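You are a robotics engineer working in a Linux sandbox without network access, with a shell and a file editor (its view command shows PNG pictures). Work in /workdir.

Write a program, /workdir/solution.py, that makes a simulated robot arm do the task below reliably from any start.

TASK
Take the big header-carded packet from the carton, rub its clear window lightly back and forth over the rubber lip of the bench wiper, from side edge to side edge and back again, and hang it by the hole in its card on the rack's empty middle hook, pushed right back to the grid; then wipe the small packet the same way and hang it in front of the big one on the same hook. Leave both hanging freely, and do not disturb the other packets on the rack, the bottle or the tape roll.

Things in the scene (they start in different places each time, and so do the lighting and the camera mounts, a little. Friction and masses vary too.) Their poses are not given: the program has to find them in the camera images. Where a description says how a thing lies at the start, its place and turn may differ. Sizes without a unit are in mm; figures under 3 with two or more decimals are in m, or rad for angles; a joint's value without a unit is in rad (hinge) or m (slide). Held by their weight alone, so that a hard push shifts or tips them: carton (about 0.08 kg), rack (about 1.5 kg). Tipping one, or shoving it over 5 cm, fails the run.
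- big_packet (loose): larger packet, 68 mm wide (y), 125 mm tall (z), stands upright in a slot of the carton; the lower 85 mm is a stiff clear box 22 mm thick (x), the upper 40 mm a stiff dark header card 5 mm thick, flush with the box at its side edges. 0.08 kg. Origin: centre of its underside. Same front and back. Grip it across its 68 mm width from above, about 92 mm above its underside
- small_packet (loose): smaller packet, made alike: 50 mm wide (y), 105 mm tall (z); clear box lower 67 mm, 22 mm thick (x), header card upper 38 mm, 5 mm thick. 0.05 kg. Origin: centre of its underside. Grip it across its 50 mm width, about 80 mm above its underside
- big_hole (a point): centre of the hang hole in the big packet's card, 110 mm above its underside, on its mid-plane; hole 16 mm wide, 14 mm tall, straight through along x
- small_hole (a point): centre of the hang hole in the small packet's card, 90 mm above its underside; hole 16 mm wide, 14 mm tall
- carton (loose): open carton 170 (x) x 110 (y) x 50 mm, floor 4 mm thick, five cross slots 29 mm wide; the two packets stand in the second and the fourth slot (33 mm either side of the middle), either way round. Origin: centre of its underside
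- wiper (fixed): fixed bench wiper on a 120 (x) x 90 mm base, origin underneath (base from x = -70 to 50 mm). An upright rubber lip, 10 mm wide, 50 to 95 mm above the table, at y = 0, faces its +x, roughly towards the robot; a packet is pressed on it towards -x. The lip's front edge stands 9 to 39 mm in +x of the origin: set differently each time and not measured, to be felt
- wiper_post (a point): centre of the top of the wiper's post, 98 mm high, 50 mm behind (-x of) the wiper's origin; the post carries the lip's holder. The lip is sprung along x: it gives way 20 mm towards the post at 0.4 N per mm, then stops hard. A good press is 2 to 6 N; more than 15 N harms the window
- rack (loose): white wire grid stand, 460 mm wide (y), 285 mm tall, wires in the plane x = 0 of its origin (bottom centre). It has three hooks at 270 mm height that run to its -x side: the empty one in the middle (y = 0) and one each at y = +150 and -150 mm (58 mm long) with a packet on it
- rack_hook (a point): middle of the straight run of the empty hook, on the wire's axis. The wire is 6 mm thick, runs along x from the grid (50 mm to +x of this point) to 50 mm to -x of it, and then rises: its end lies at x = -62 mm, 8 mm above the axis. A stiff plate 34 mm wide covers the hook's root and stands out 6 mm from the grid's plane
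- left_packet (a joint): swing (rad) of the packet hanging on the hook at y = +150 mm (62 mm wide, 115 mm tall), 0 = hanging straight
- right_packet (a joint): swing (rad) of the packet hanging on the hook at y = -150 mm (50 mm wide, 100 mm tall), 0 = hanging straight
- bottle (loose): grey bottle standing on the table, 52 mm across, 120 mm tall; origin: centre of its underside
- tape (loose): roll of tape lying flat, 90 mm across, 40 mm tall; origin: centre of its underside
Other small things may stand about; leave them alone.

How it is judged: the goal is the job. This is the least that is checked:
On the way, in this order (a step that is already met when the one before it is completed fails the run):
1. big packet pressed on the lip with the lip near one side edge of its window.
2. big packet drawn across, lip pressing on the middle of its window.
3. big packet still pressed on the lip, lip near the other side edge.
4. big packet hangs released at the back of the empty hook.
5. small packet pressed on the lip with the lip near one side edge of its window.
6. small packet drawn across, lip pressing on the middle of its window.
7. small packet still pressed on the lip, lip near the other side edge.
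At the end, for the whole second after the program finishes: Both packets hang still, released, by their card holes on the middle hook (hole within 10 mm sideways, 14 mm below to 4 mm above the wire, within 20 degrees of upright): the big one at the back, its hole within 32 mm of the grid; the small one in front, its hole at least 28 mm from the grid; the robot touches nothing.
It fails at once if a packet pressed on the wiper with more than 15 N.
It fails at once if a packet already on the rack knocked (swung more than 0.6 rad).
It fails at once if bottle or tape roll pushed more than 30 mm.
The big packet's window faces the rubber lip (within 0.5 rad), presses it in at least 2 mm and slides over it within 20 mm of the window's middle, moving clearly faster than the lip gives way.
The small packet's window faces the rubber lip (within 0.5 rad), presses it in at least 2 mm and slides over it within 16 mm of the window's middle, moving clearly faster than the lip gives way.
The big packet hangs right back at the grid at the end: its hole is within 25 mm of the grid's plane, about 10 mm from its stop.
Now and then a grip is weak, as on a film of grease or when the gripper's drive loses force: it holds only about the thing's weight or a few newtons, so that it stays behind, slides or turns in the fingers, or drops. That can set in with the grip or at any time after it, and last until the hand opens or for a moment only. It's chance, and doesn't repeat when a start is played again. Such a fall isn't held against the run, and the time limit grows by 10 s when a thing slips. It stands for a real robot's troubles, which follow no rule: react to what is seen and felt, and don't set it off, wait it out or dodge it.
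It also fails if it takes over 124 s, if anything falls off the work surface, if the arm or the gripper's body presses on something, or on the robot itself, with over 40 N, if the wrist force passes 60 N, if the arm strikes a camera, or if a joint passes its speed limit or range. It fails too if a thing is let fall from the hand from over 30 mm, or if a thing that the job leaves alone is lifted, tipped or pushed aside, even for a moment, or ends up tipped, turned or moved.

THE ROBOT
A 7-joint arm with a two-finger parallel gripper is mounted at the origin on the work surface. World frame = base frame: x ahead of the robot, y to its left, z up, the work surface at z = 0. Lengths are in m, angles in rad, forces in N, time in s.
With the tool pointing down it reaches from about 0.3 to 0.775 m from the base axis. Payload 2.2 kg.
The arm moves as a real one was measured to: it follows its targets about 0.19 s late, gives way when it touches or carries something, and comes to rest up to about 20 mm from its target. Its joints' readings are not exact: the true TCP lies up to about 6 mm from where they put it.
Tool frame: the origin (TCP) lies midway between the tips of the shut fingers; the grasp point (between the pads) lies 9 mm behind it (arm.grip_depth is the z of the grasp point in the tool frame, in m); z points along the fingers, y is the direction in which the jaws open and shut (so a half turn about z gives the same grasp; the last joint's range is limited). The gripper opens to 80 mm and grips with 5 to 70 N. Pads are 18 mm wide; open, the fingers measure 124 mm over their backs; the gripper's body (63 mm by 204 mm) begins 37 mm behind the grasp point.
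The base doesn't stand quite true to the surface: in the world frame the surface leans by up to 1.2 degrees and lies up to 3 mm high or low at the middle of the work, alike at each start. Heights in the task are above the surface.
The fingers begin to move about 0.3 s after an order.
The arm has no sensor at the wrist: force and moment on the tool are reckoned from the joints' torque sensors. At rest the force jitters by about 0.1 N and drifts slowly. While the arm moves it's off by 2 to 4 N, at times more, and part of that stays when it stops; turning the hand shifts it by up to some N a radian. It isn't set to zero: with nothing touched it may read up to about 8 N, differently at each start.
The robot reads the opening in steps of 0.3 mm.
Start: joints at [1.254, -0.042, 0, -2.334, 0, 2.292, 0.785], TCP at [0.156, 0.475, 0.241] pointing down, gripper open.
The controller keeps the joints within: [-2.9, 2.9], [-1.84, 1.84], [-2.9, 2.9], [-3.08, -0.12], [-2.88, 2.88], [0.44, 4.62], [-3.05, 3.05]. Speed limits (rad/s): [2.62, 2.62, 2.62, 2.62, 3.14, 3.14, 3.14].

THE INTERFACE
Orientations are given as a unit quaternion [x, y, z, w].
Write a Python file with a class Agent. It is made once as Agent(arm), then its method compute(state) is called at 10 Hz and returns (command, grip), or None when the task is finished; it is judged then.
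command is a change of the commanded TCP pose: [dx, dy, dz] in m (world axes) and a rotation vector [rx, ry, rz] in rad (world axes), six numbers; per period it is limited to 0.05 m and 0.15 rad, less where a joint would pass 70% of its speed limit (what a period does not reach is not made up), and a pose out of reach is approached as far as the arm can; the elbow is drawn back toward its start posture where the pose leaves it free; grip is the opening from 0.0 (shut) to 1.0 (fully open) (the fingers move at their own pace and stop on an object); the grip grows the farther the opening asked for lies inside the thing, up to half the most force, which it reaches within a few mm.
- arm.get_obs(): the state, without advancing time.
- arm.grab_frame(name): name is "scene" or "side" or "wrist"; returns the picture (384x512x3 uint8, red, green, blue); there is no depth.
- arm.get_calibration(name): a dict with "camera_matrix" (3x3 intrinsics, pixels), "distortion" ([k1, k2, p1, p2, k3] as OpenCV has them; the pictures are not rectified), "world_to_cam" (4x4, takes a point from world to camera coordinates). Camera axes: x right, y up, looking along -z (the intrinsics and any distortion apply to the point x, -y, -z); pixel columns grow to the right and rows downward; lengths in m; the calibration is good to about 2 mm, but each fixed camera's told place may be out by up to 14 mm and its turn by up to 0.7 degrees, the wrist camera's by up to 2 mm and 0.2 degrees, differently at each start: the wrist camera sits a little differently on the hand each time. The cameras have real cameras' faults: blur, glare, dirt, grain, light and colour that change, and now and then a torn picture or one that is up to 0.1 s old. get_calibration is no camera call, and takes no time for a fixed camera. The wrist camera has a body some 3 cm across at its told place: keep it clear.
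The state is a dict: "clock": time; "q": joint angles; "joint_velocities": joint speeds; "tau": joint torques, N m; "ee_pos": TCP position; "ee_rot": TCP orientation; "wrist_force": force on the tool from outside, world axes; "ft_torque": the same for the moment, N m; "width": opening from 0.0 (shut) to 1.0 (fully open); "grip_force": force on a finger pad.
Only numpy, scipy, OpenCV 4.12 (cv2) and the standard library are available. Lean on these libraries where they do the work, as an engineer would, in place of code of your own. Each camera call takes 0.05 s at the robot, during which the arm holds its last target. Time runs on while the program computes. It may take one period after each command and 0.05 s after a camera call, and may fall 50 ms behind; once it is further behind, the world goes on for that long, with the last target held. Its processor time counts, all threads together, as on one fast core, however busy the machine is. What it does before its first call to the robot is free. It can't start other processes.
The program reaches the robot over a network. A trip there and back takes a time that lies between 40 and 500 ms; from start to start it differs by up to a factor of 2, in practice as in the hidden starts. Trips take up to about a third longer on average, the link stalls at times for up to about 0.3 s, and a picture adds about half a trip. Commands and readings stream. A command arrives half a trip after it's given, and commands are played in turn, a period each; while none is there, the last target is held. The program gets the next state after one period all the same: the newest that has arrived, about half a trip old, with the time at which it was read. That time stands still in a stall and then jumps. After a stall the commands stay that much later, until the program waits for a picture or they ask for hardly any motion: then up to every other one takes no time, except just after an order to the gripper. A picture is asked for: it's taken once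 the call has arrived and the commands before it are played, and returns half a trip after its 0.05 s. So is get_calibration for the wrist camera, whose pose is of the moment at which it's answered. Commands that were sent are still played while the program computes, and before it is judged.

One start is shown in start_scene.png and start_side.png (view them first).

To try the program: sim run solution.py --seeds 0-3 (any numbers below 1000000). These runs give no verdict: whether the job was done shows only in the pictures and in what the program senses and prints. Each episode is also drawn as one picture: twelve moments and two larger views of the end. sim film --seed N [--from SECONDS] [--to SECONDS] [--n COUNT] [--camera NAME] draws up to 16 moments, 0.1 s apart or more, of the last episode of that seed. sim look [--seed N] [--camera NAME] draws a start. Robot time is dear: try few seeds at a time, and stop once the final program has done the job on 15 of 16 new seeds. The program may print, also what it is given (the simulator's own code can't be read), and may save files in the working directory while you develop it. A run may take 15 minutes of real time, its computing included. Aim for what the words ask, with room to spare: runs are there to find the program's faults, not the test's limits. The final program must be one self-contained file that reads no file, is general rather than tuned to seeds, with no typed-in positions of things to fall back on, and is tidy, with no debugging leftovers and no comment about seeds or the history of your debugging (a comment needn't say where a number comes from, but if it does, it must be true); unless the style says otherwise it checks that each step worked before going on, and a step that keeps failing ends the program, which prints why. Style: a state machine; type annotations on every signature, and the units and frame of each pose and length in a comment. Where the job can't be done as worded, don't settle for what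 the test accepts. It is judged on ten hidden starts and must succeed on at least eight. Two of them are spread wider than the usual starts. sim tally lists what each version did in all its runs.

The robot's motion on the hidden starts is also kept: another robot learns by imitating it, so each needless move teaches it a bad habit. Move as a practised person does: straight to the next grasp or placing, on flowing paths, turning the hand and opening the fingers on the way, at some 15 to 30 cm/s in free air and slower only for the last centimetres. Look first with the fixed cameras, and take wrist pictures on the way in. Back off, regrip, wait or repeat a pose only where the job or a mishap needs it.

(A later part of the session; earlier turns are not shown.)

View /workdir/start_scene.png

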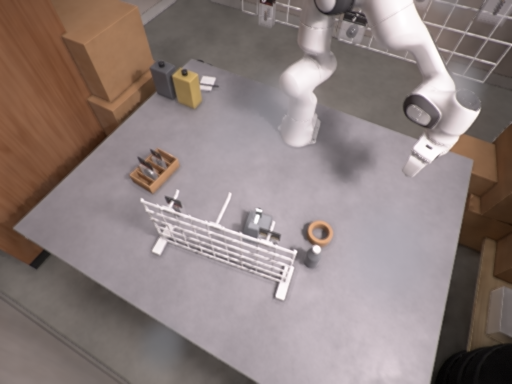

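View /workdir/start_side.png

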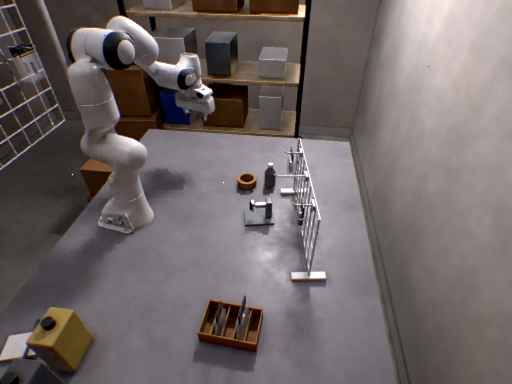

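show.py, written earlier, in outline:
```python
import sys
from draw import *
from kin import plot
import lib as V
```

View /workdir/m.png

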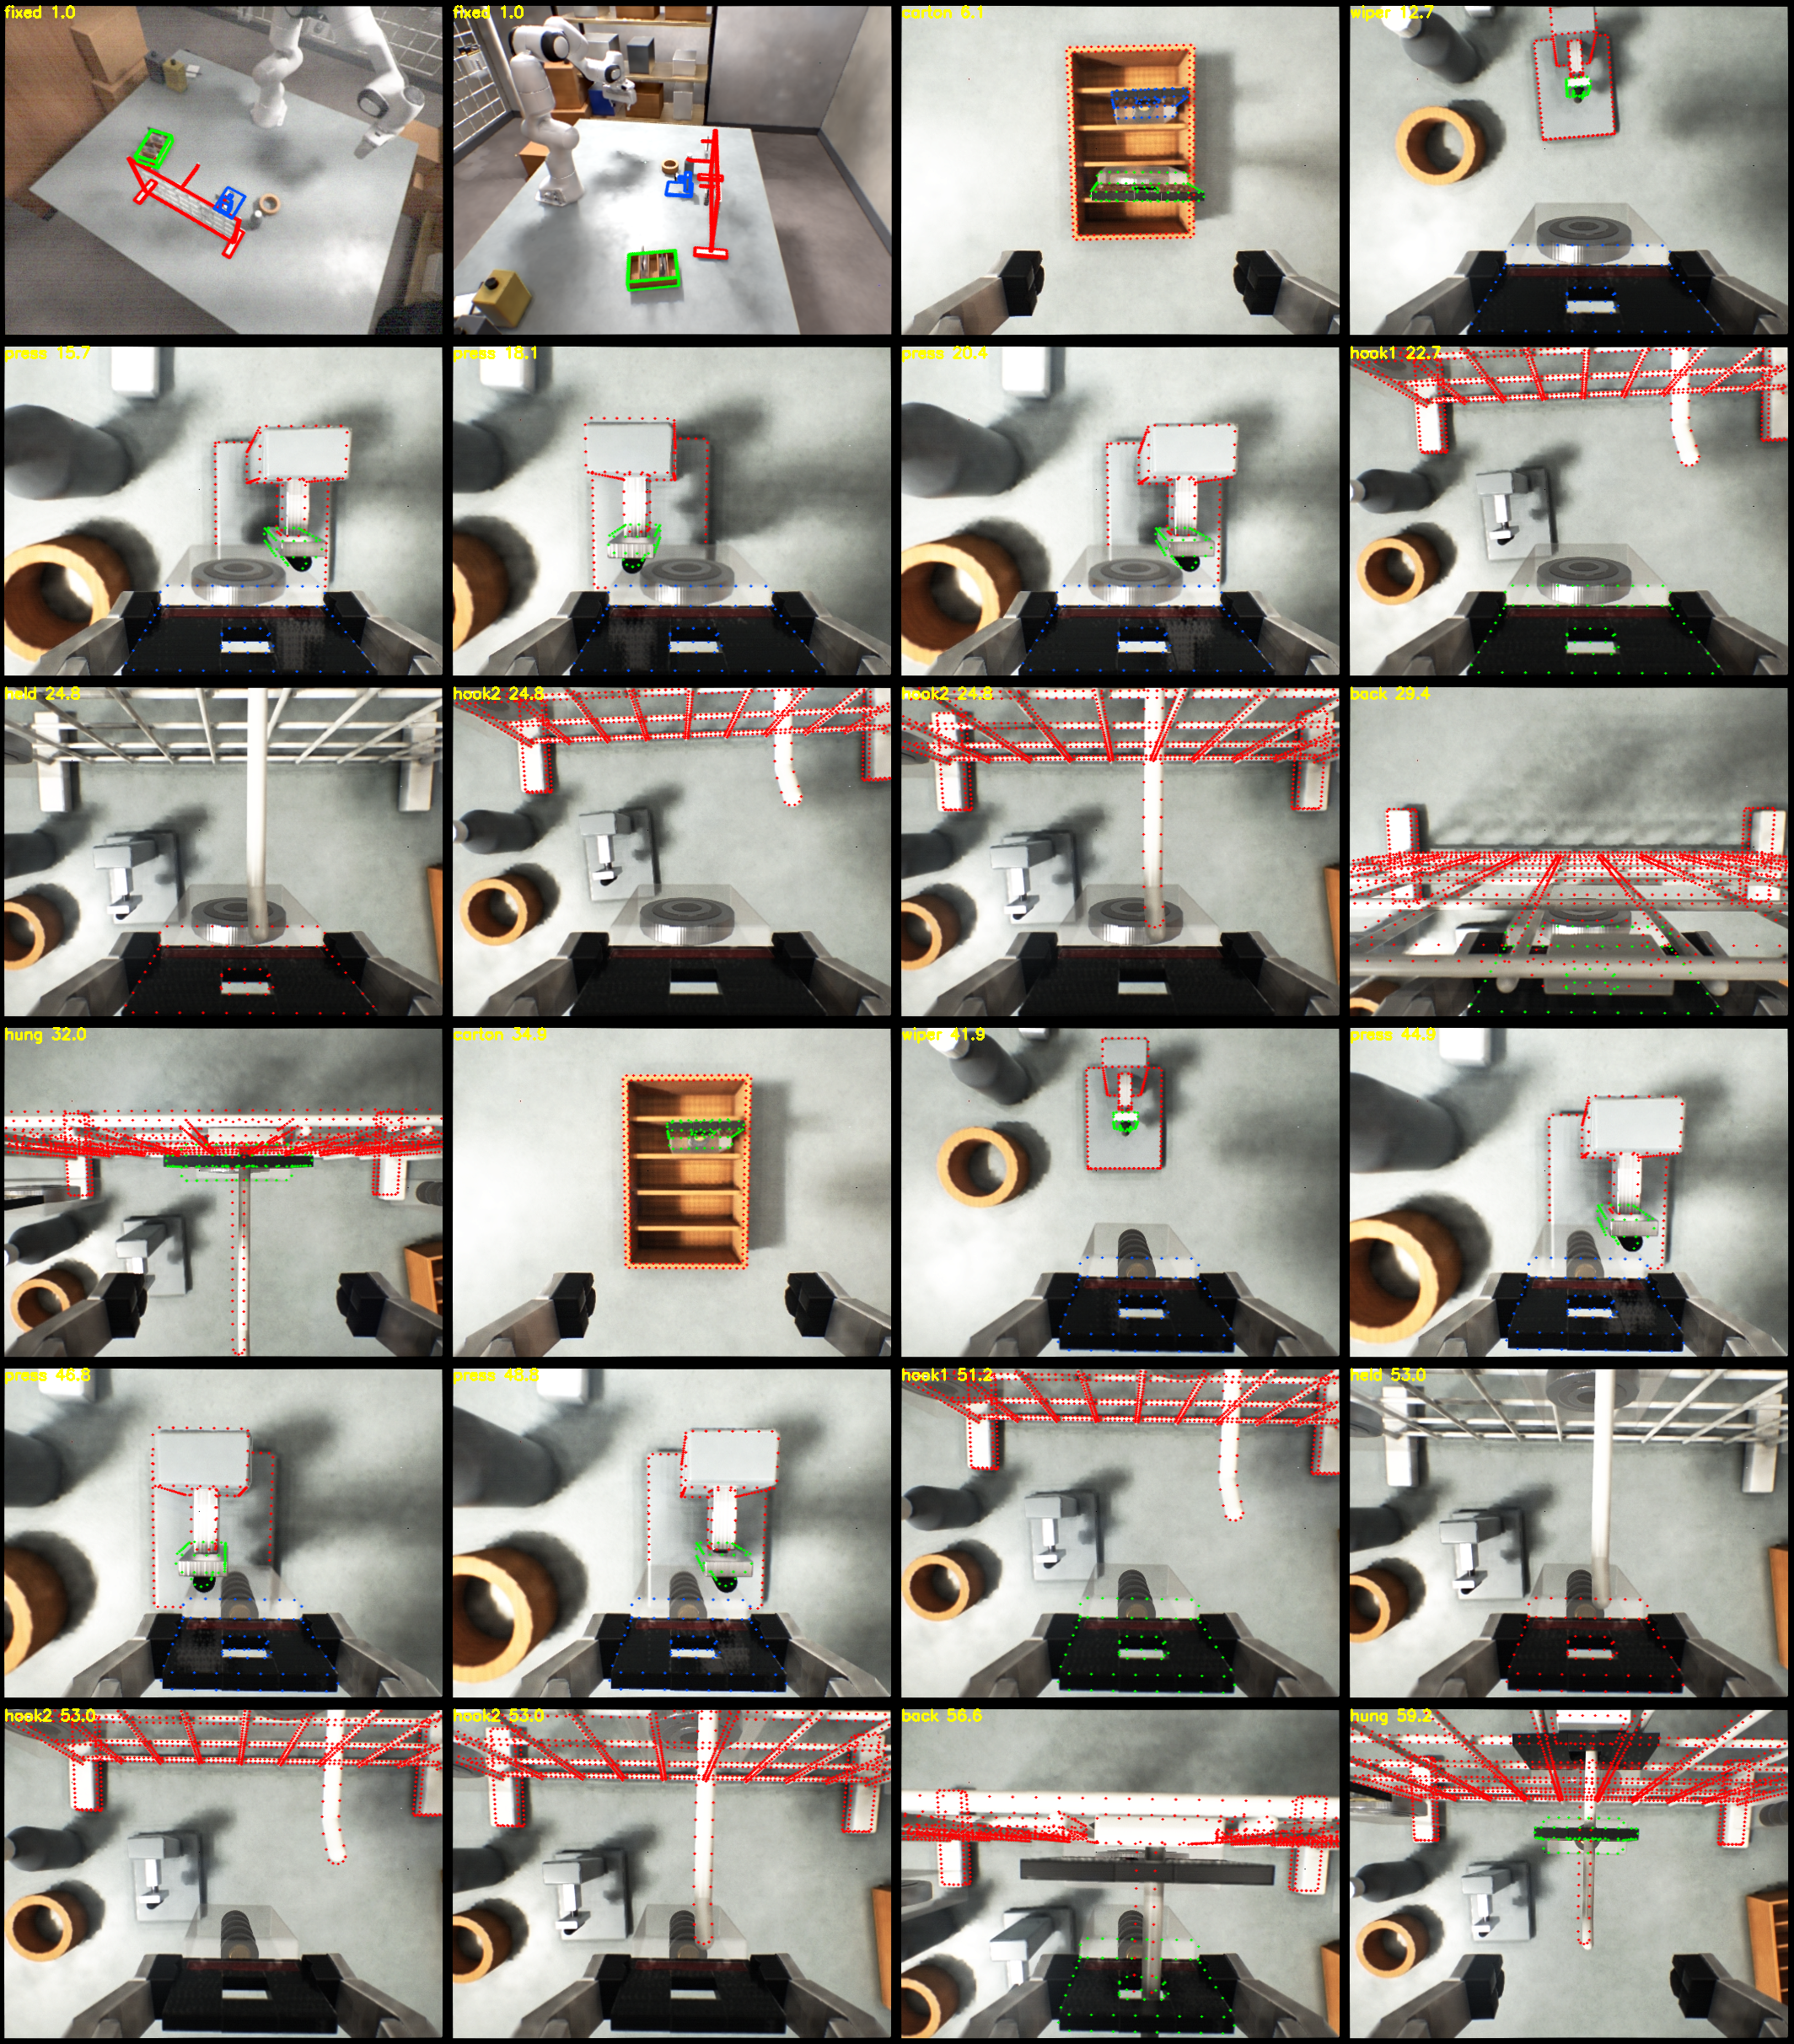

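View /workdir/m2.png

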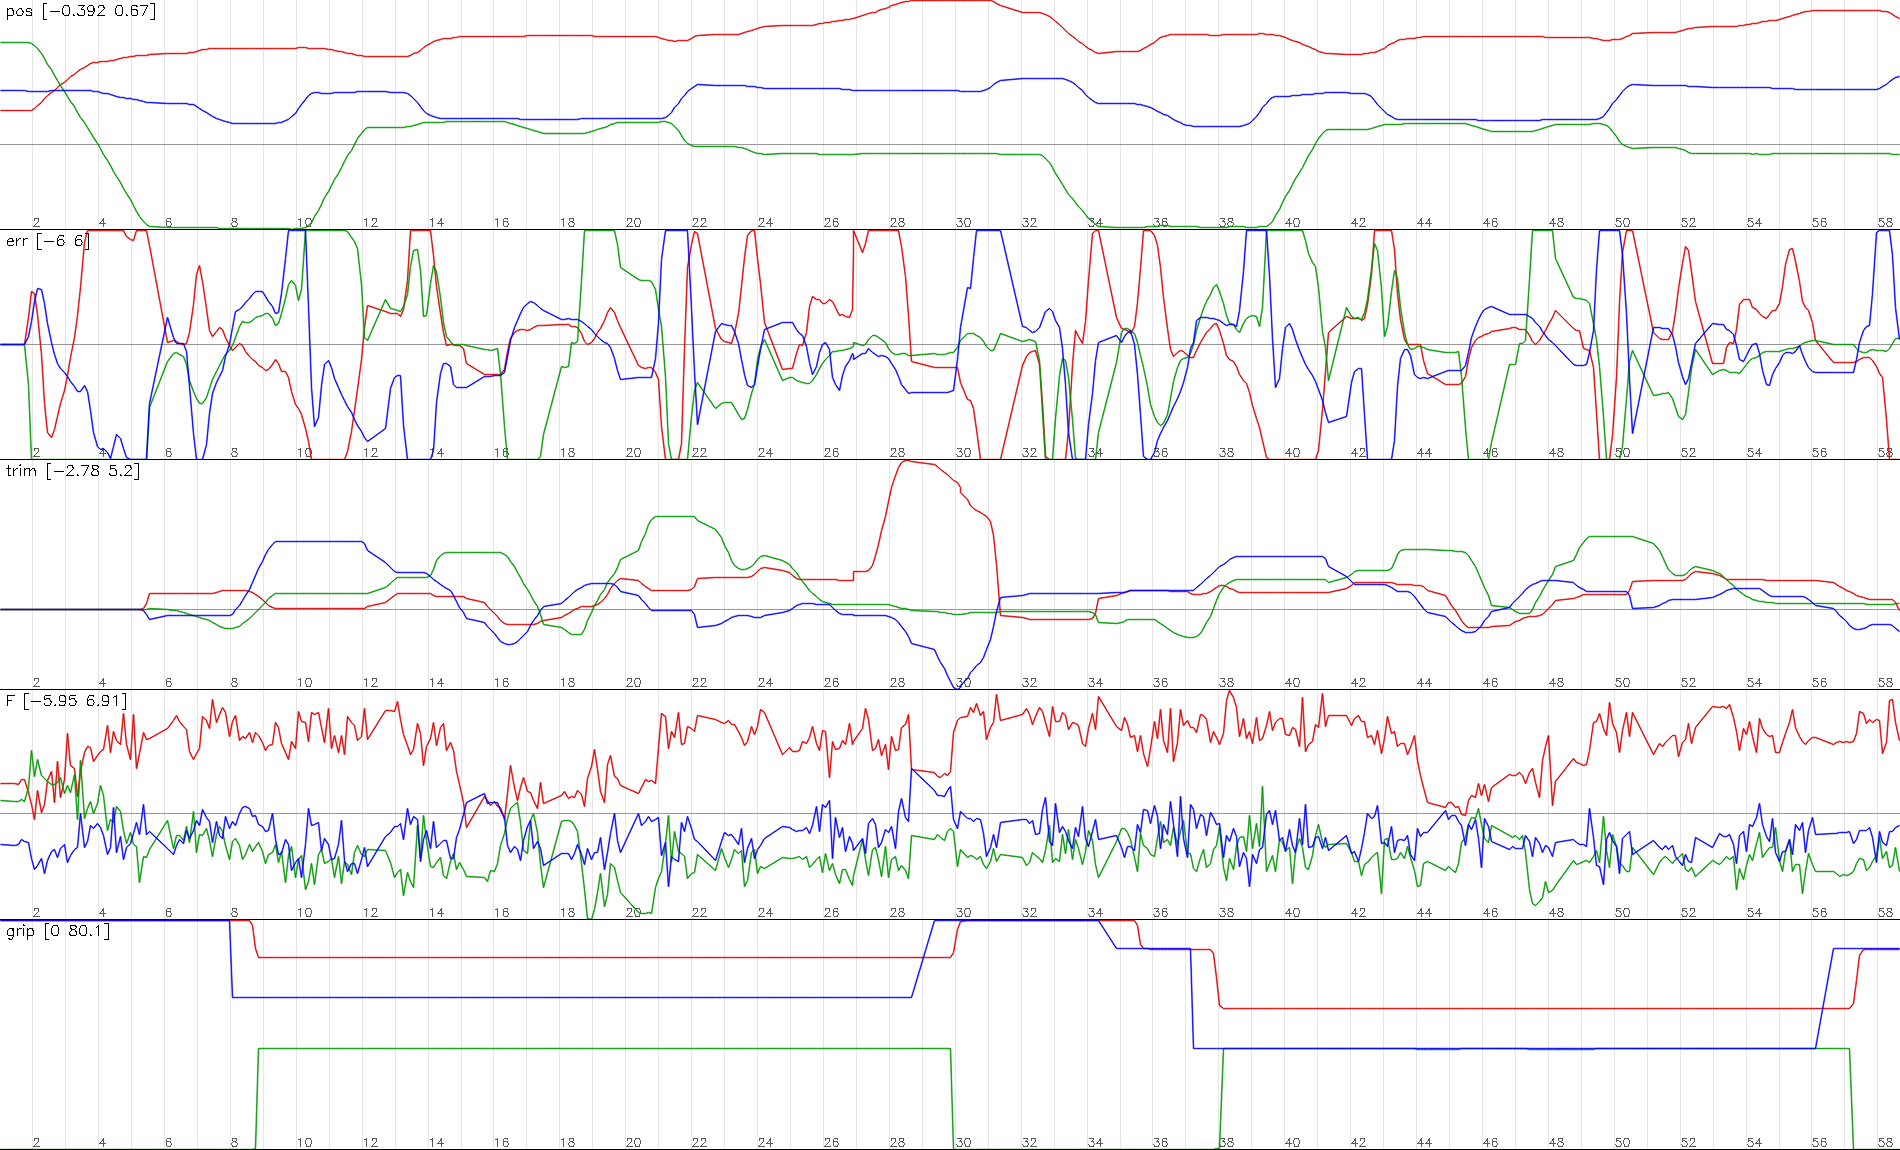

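```bash
cd /workdir; cat > t1.py <<'E'
from show import *
d=load('r_0');N=views(d);ims=[]
Q=np.array([l['st']['q'] for l in d['log']]);T=np.array([l['st']['clock'] for l in d['log']])
def play(t,b=.0015):
    z=Q[0].copy()
    for q in Q[T<=t+.01]: z=np.clip(z,q-b,q+b)
    return ((q-z)/b).round(1)
seen=set()
for n in N:
    if n['tag'] in('hook1','hook2','hung','back','press','wiper'):
        v=n['v'];k=v.picture.sum()
        if k in seen: continue
        seen.add(k)
        if n['tag'] in ('press','wiper'):
            P,c=V.WIPER,V.shift(0,0,.08)
        else: P,c=V.GRID,V.shift(-.1,0,.27)
        g=n['P'][0][1]@c
        r=V.fit([v],lambda x:[(P,V.nudge(g,x)@V.inv(c))],(.01,.01,.01,.02,.02,.02),.005,(8,6,4,2.5,1.5,1))
        g=V.nudge(g,r.values);print(n['tag'],'%.1f'%n['t'],r.support.round(2),(g[:3,3]*1e3).round(1),(V.turn_of(g)*1e3).round(),play(n['t']),(n['st']['joint_velocities']*1e3).round())
        if P is V.GRID: ims.append(draw(V,v,[(P,g@V.inv(c))],2,.012))
save(tile([ims[i] for i in (1,2,6,7)],2))
E
python3 t1.py
```

View /workdir/m.png

```text
wiper 12.7 [0.64] [521.3  78.1  75.4] [ 0. 15. 80.] [ 1.  1. -1. -1. -1.  1.  1.] [ 59.  65. -62.  -0. -31.  41.  22.]
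press 15.7 [0.55] [520.4  75.1  74.5] [  4.  -6. 100.] [ 1.  1. -1.  1.  1.  1. -1.] [ 42.   0. -37.   0.  25.   2. -19.]
press 18.1 [0.49] [519.4  77.9  77.4] [-4. -8. 69.] [ 1. -1. -1. -1.  1.  1. -1.] [ 24.  -3. -21.  -1.  14.  -1.  -7.]
press 20.4 [0.52] [521.7  76.9  77.2] [ 5.  3. 89.] [ 1.   1.  -1.   1.   0.9  1.   1. ] [ 1.  8.  1.  9.  4.  1. -1.]
hook1 22.7 [0.46] [582.1 -43.2 273.3] [-6.  7. 30.] [-1.  1.  1.  1.  1. -1. -1.] [-23.  27.  20.  17.  12.   1. -11.]
hook2 24.8 [0.44] [580.2 -45.  275. ] [-6.  2. 30.] [-1.  1.  1.  1.  1. -1. -1.] [-21.  -0.  18.   0.  -0.  -2.  -1.]
back 29.4 [0.39] [589.6 -46.3 279.7] [-14.  34.  32.] [-1.  1.  1.  1. -1. -1.  1.] [ -1.  -0.   1.   0. -11.   0.   7.]
hung 32.0 [0.41] [579.5 -48.2 276.2] [-6.  8. 29.] [-1. -1.  1. -1. -1. -1.  1.] [ -3. -14.   1. -20.  -1.   1.  -0.]
wiper 41.9 [0.65] [520.6  77.9  76.5] [ 3.  9. 82.] [ 1.   0.4 -1.  -1.  -1.   1.   1. ] [ 62.  53. -62.   0. -26.  34.  20.]
press 44.9 [0.53] [520.1  75.8  75.9] [  6. -10. 100.] [ 1.  1. -1.  1.  1. -1. -1.] [ 30.   1. -27.   0.  21.   2. -17.]
press 46.8 [0.44] [519.9  76.5  77.7] [  3. -38.  76.] [ 1. -1. -1. -1.  1.  1. -1.] [ 22.  -2. -18.  -3.  13.  -0. -11.]
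press 48.8 [0.54] [521.5  78.   78.2] [ 6.  2. 88.] [ 1.  -1.   1.   0.5  1.   1.   1. ] [-0. -0.  6.  5. 12.  0.  0.]
hook1 51.2 [0.47] [581.1 -42.8 274.8] [-7.  1. 31.] [-1.  1.  1.  1.  1. -1. -1.] [ 0. 13.  1. 10.  2.  1. -2.]
hook2 53.0 [0.43] [580.3 -44.9 275.5] [-5.  1. 31.] [-1.  1.  1.  1.  1. -1. -1.] [-16.   0.  15.   1.   1.  -1.  -1.]
back 56.6 [0.39] [581.6 -46.7 277.8] [-5.  9. 28.] [-1.  1.  1.  1.  1. -1.  1.] [-4. -1.  4.  1.  0. -1.  2.]
hung 59.2 [0.46] [580.3 -47.3 273.6] [-9.  8. 29.] [-1. -1.  1. -1. -1. -1.  1.] [-1.  0.  2. -3. -0.  0.  1.]
```

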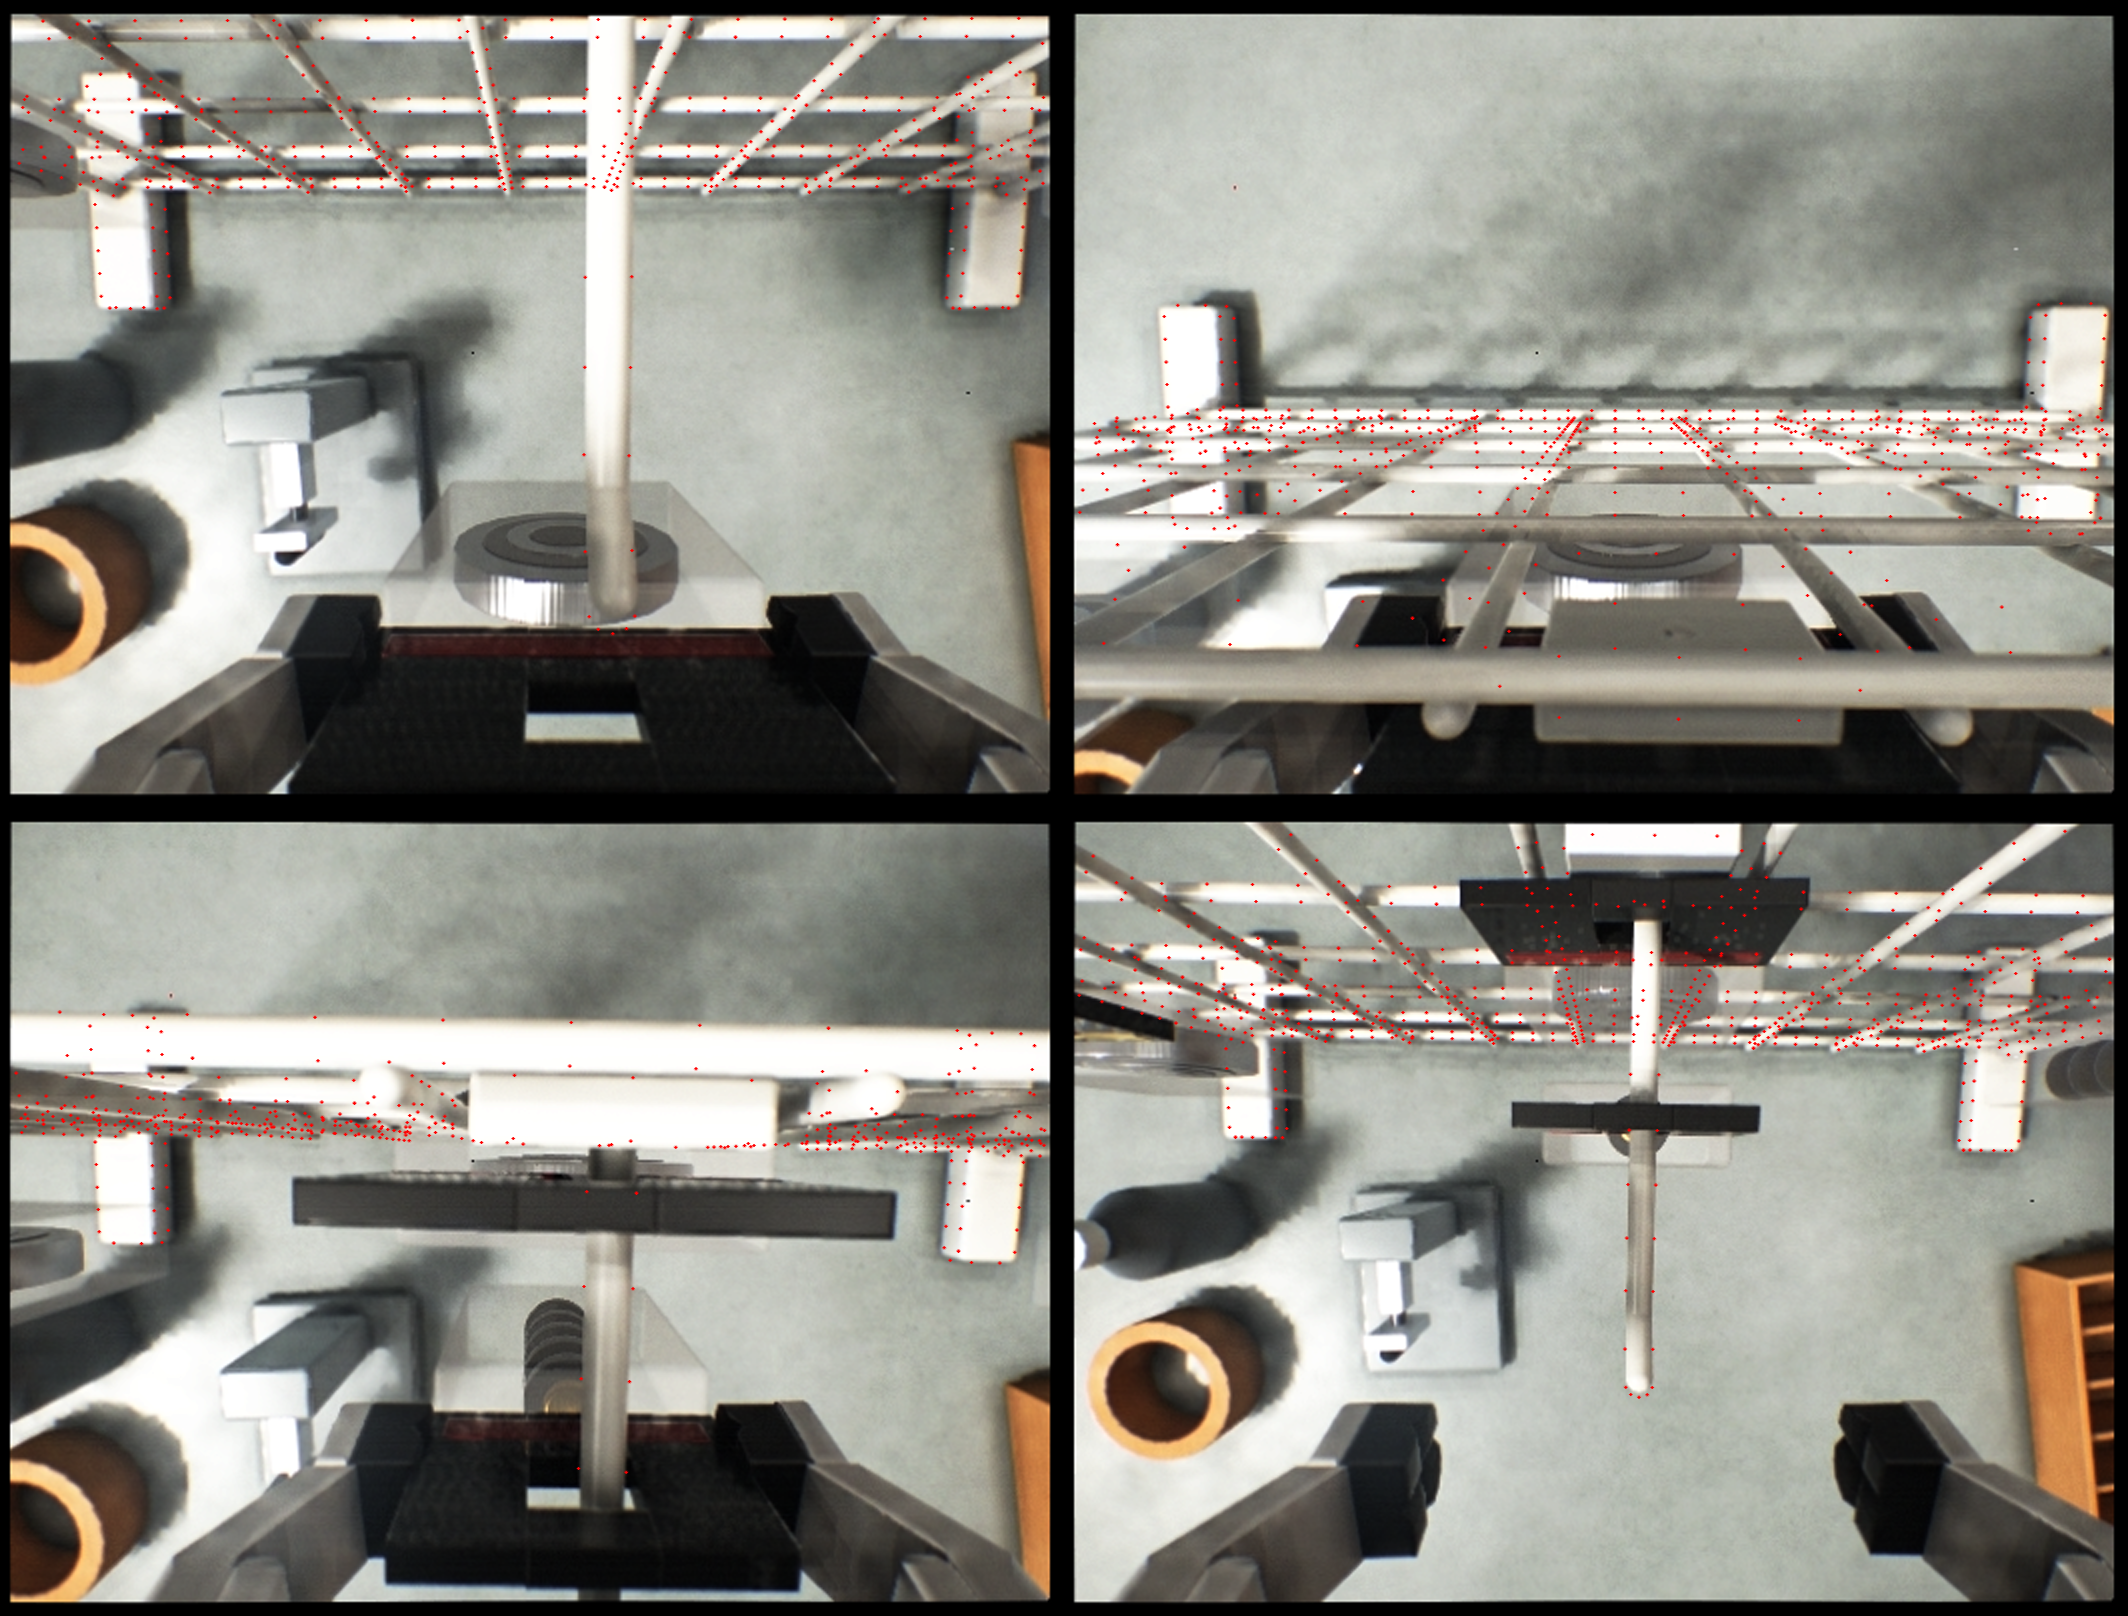

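```bash
cd /workdir; cat > t2.py <<'E'
from show import *
from scipy.optimize import least_squares
d=load('r_0');N=views(d)
def rack(p):
    S=[]
    for y in (-p['fy'],p['fy']): S+=[(a,b,0) for a,b in V.box_edges((-p['fl'],p['fl'],y-p['fw'],y+p['fw'],0,p['fh']))]
    S+=[(a,b,0) for a,b in V.box_edges((-6,p['px'],-17,17,p['p0'],p['p1']))]
    W=[((-100,0,270),(-6,0,270),p['hr']),((-112,0,278),(-100,0,270),p['hr'])]+[((-p['sl'],y,270),(-6,y,270),p['hr']) for y in (-150,150)]
    W+=[((p['ex'],y,14),(p['ex'],y,285),p['er']) for y in (-p['ey'],p['ey'])]+[((p['ux'],y,20),(p['ux'],y,280),p['ur']) for y in np.linspace(-230,230,10)[1:-1]]
    W+=[((p['rx'],-230,z),(p['rx'],230,z),p['rr']) for z in np.linspace(p['r0'],p['r1'],6)[:-1]]+[((p['tx'],-230,p['tz']),(p['tx'],230,p['tz']),p['tr'])]
    S+=[(a,b,r*s) for a,b,r in W for s in (1,-1)]
    S+=[((-112-.832*p['hr'],-.8,278+.555*p['hr']),(-112-.832*p['hr'],.8,278+.555*p['hr']),0)][:0]
    return S,V.Shape(boxes=[(-p['fl'],p['fl'],y-p['fw'],y+p['fw'],0,p['fh']) for y in (-230,230)]+[(-6,p['px'],-17,17,p['p0'],p['p1'])])
def wiper(p):
    B=[(-50,70,-45,45,0,p['bh']),(50-p['pl'],50+p['pl'],-p['pw'],p['pw'],p['bh'],98),(p['b0'],50-p['pl'],-p['bw'],p['bw'],p['bz0'],p['bz1'])]
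    return [(a,b,0) for k in B for a,b in V.box_edges(k)],V.Shape(boxes=B)
def ends(S,eye):
    A=np.array([s[0] for s in S],float);B=np.array([s[1] for s in S],float);r=np.array([s[2] for s in S])[:,None]
    side=r*V.unit(np.cross(B-A,eye*1e3-A));return (A+side)/1e3,(B+side)/1e3
def bundle(fn,p,obs):
    keys=list(p);x=np.r_[[p[k] for k in keys],np.zeros(6*len(obs))];x0=x.copy();n=len(keys)
    for tol in (5,3,2,1.5,1.5):
        S,sh=fn(dict(zip(keys,x)));M=[]
        for i,(v,T) in enumerate(obs):
            T=V.nudge(T,x[n+6*i:n+6*i+6]/1e3);eye=V.apply(V.inv(T),v.camera[:3,3]);A,B=ends(S,eye);c=np.maximum((np.linalg.norm(B-A,axis=1)/.006).astype(int),1)
            idx=np.repeat(np.arange(len(A)),c);u=np.concatenate([(np.arange(k)+.5)/k for k in c]);P=A[idx]+(B-A)[idx]*u[:,None];h=((B-A)/2/c[:,None])[idx]
            ok=v.sees(V.apply(T,P))&~sh.hides(P,eye);idx,u,P,h=idx[ok],u[ok],P[ok],h[ok];px=v.project(V.apply(T,P));al=v.project(V.apply(T,P+h))-px
            o,s=V.edge_peaks(v,px,al,8);w=s*np.exp(-.5*(o/tol)**2);j=w.argmax(1);k=np.arange(len(j));ok=w[k,j]>.3;nn=V.unit(al)[:,::-1]*(-1,1)
            M.append((idx[ok],u[ok],(px+nn*o[k,j][:,None])[ok],nn[ok]))
        def f(x):
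            S,_=fn(dict(zip(keys,x)));r=[]
            for i,((v,T),(idx,u,px,nn)) in enumerate(zip(obs,M)):
                T=V.nudge(T,x[n+6*i:n+6*i+6]/1e3);A,B=ends(S,V.apply(V.inv(T),v.camera[:3,3]));r.append(((v.project(V.apply(T,A[idx]+(B-A)[idx]*u[:,None]))-px)*nn).sum(1))
            return np.r_[np.concatenate(r),(x-x0)[:n]/5,x[n:]/20]
        r=least_squares(f,x,loss='soft_l1',f_scale=.5,max_nfev=8);x=r.x;print(np.median(abs(r.fun)).round(2),{k:float(v.round(1)) for k,v in zip(keys,x)})
    return [V.nudge(T,x[n+6*i:n+6*i+6]/1e3) for i,(v,T) in enumerate(obs)]
p1=load('p1_0')['pics'];L=V.Lens(p1[0][1]);pv=[V.View(im,L,V.Lens(c).pose) for im,c,_,_ in p1]
obs=[];seen=set();ow=[]
for n in N:
    if n['tag'] in('hook1','hook2','hung','back','press','wiper') and abs(n['t']-29.4)>.5:
        v=n['v'];k=v.picture.sum()
        if k in seen: continue
        seen.add(k)
        (ow if n['tag'] in('press','wiper') else obs).append((v,n['P'][0][1]))
obs+=[(pv[i],obs[0][1]) for i in (4,5)];ow+=[(pv[i],ow[0][1]) for i in (0,1,3,4,5)]
def pre(obs,P,c):
    o=[]
    for v,g in obs:
        g=g@c;r=V.fit([v],lambda x:[(P,V.nudge(g,x)@V.inv(c))],(.01,.01,.01,.02,.02,.02),.005,(8,6,4,2.5,1.5,1));o.append((v,V.nudge(g,r.values)@V.inv(c)))
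    return o
for T in bundle(rack,dict(fy=230,fl=60,fw=15,fh=12,px=0,p0=252,p1=285,hr=3,sl=58,ex=0,ey=230,er=3,ux=-2,ur=2,rx=2,rr=2,r0=20,r1=285,tx=2,tz=285,tr=2),pre(obs,V.GRID,V.shift(-.1,0,.27))):print(V.apply(T,(-.1,0,.27))*1e3,V.turn_of(T)*1e3)
for T in bundle(wiper,dict(bh=10,pl=12,pw=20,b0=8,bw=6,bz0=66,bz1=82),pre(ow,V.WIPER,V.shift(0,0,.07))):print(V.apply(T,(0,0,.07))*1e3,V.turn_of(T)*1e3)
E
OPENBLAS_NUM_THREADS=1 python3 t2.py
```

```text
0.95 {'fy': 230.1, 'fl': 60.3, 'fw': 15.3, 'fh': 13.7, 'px': 0.4, 'p0': 251.8, 'p1': 285.0, 'hr': 2.8, 'sl': 58.0, 'ex': 0.0, 'ey': 230.6, 'er': 3.4, 'ux': -1.6, 'ur': 1.6, 'rx': 2.4, 'rr': 2.3, 'r0': 20.5, 'r1': 284.7, 'tx': 2.7, 'tz': 284.9, 'tr': 1.7}
0.71 {'fy': 229.8, 'fl': 60.2, 'fw': 15.0, 'fh': 14.8, 'px': 0.6, 'p0': 252.0, 'p1': 285.0, 'hr': 2.8, 'sl': 58.0, 'ex': 0.2, 'ey': 230.7, 'er': 3.5, 'ux': -1.3, 'ur': 1.6, 'rx': 2.5, 'rr': 2.4, 'r0': 20.6, 'r1': 284.6, 'tx': 3.5, 'tz': 285.1, 'tr': 2.3}
0.57 {'fy': 230.2, 'fl': 60.3, 'fw': 14.9, 'fh': 15.3, 'px': 0.7, 'p0': 259.3, 'p1': 285.4, 'hr': 2.8, 'sl': 58.0, 'ex': 0.0, 'ey': 230.0, 'er': 3.5, 'ux': -1.1, 'ur': 1.7, 'rx': 2.4, 'rr': 2.4, 'r0': 21.9, 'r1': 285.4, 'tx': 2.4, 'tz': 292.5, 'tr': 2.2}
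0.48 {'fy': 230.3, 'fl': 60.1, 'fw': 14.9, 'fh': 15.4, 'px': 1.1, 'p0': 258.8, 'p1': 281.1, 'hr': 2.8, 'sl': 58.0, 'ex': -0.1, 'ey': 229.5, 'er': 3.4, 'ux': -0.8, 'ur': 1.8, 'rx': 2.5, 'rr': 2.4, 'r0': 22.3, 'r1': 285.7, 'tx': 2.8, 'tz': 290.0, 'tr': 2.2}
0.47 {'fy': 230.3, 'fl': 60.1, 'fw': 14.9, 'fh': 15.5, 'px': 1.3, 'p0': 258.6, 'p1': 279.1, 'hr': 2.8, 'sl': 58.0, 'ex': -0.1, 'ey': 229.4, 'er': 3.4, 'ux': -0.6, 'ur': 1.9, 'rx': 2.6, 'rr': 2.4, 'r0': 22.4, 'r1': 285.5, 'tx': 3.3, 'tz': 286.3, 'tr': 2.3}
[582.2124 -43.3692 272.644 ] [-6.313   8.0189 31.491 ]
[580.4444 -44.7684 273.9936] [-5.0387  3.5408 30.996 ]
[579.5194 -48.3389 273.0123] [-6.5955  7.7124 28.0452]
[582.2806 -43.3215 273.2582] [-5.9115  4.922  31.8882]
[580.8772 -44.5602 274.1422] [-5.1201  3.544  32.0419]
[581.3022 -47.2562 274.658 ] [-5.1555  7.5378 30.043 ]
[580.8139 -47.3016 272.4329] [-6.8493  8.6988 28.4842]
[562.6894 -49.1006 267.1319] [ -2.4314 -81.0157  15.9224]
[578.6627 -44.2114 272.5021] [-9.6041  5.6809 28.1229]
0.41 {'bh': 7.3, 'pl': 11.5, 'pw': 19.1, 'b0': 8.9, 'bw': 5.6, 'bz0': 62.3, 'bz1': 83.6}
0.36 {'bh': 7.0, 'pl': 11.4, 'pw': 19.0, 'b0': 9.1, 'bw': 5.5, 'bz0': 62.0, 'bz1': 83.8}
0.33 {'bh': 6.7, 'pl': 11.4, 'pw': 19.0, 'b0': 9.1, 'bw': 5.5, 'bz0': 62.0, 'bz1': 83.7}
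0.3 {'bh': 6.3, 'pl': 11.4, 'pw': 18.9, 'b0': 9.1, 'bw': 5.5, 'bz0': 61.6, 'bz1': 83.4}
0.3 {'bh': 6.2, 'pl': 11.4, 'pw': 18.9, 'b0': 9.1, 'bw': 5.5, 'bz0': 61.5, 'bz1': 83.4}
[519.6561  77.8532  68.3148] [ 1.3429 -7.979  74.4549]
[519.6217  76.9516  71.004 ] [-10.4418 -10.2059  94.349 ]
[519.1416  77.0459  72.2042] [  3.4918 -20.9336  60.0762]
[520.6654  77.7229  71.2513] [-5.6354 -9.811  94.2124]
[518.8691  77.7261  71.0847] [  5.2509 -15.2821  75.564 ]
[519.4421  76.9933  71.0203] [ -6.6954 -16.6149  97.9907]
[520.2214  76.6346  70.7331] [  7.4184 -58.4744  62.4027]
[520.6122  78.9255  72.8785] [-3.1131 -5.9347 89.6407]
[519.9029  71.8624  70.9572] [-9.9595  5.0895 70.2464]
[519.156   76.3734  71.58  ] [ 2.7775  5.7885 84.235 ]
[517.6456  72.3957  72.036 ] [ 4.2568 16.6366 74.8929]
[515.5657  70.4263  69.0449] [ 1.0557  8.9298 74.7165]
[514.8916  74.7388  64.4803] [14.828  12.1857 79.7798]
```

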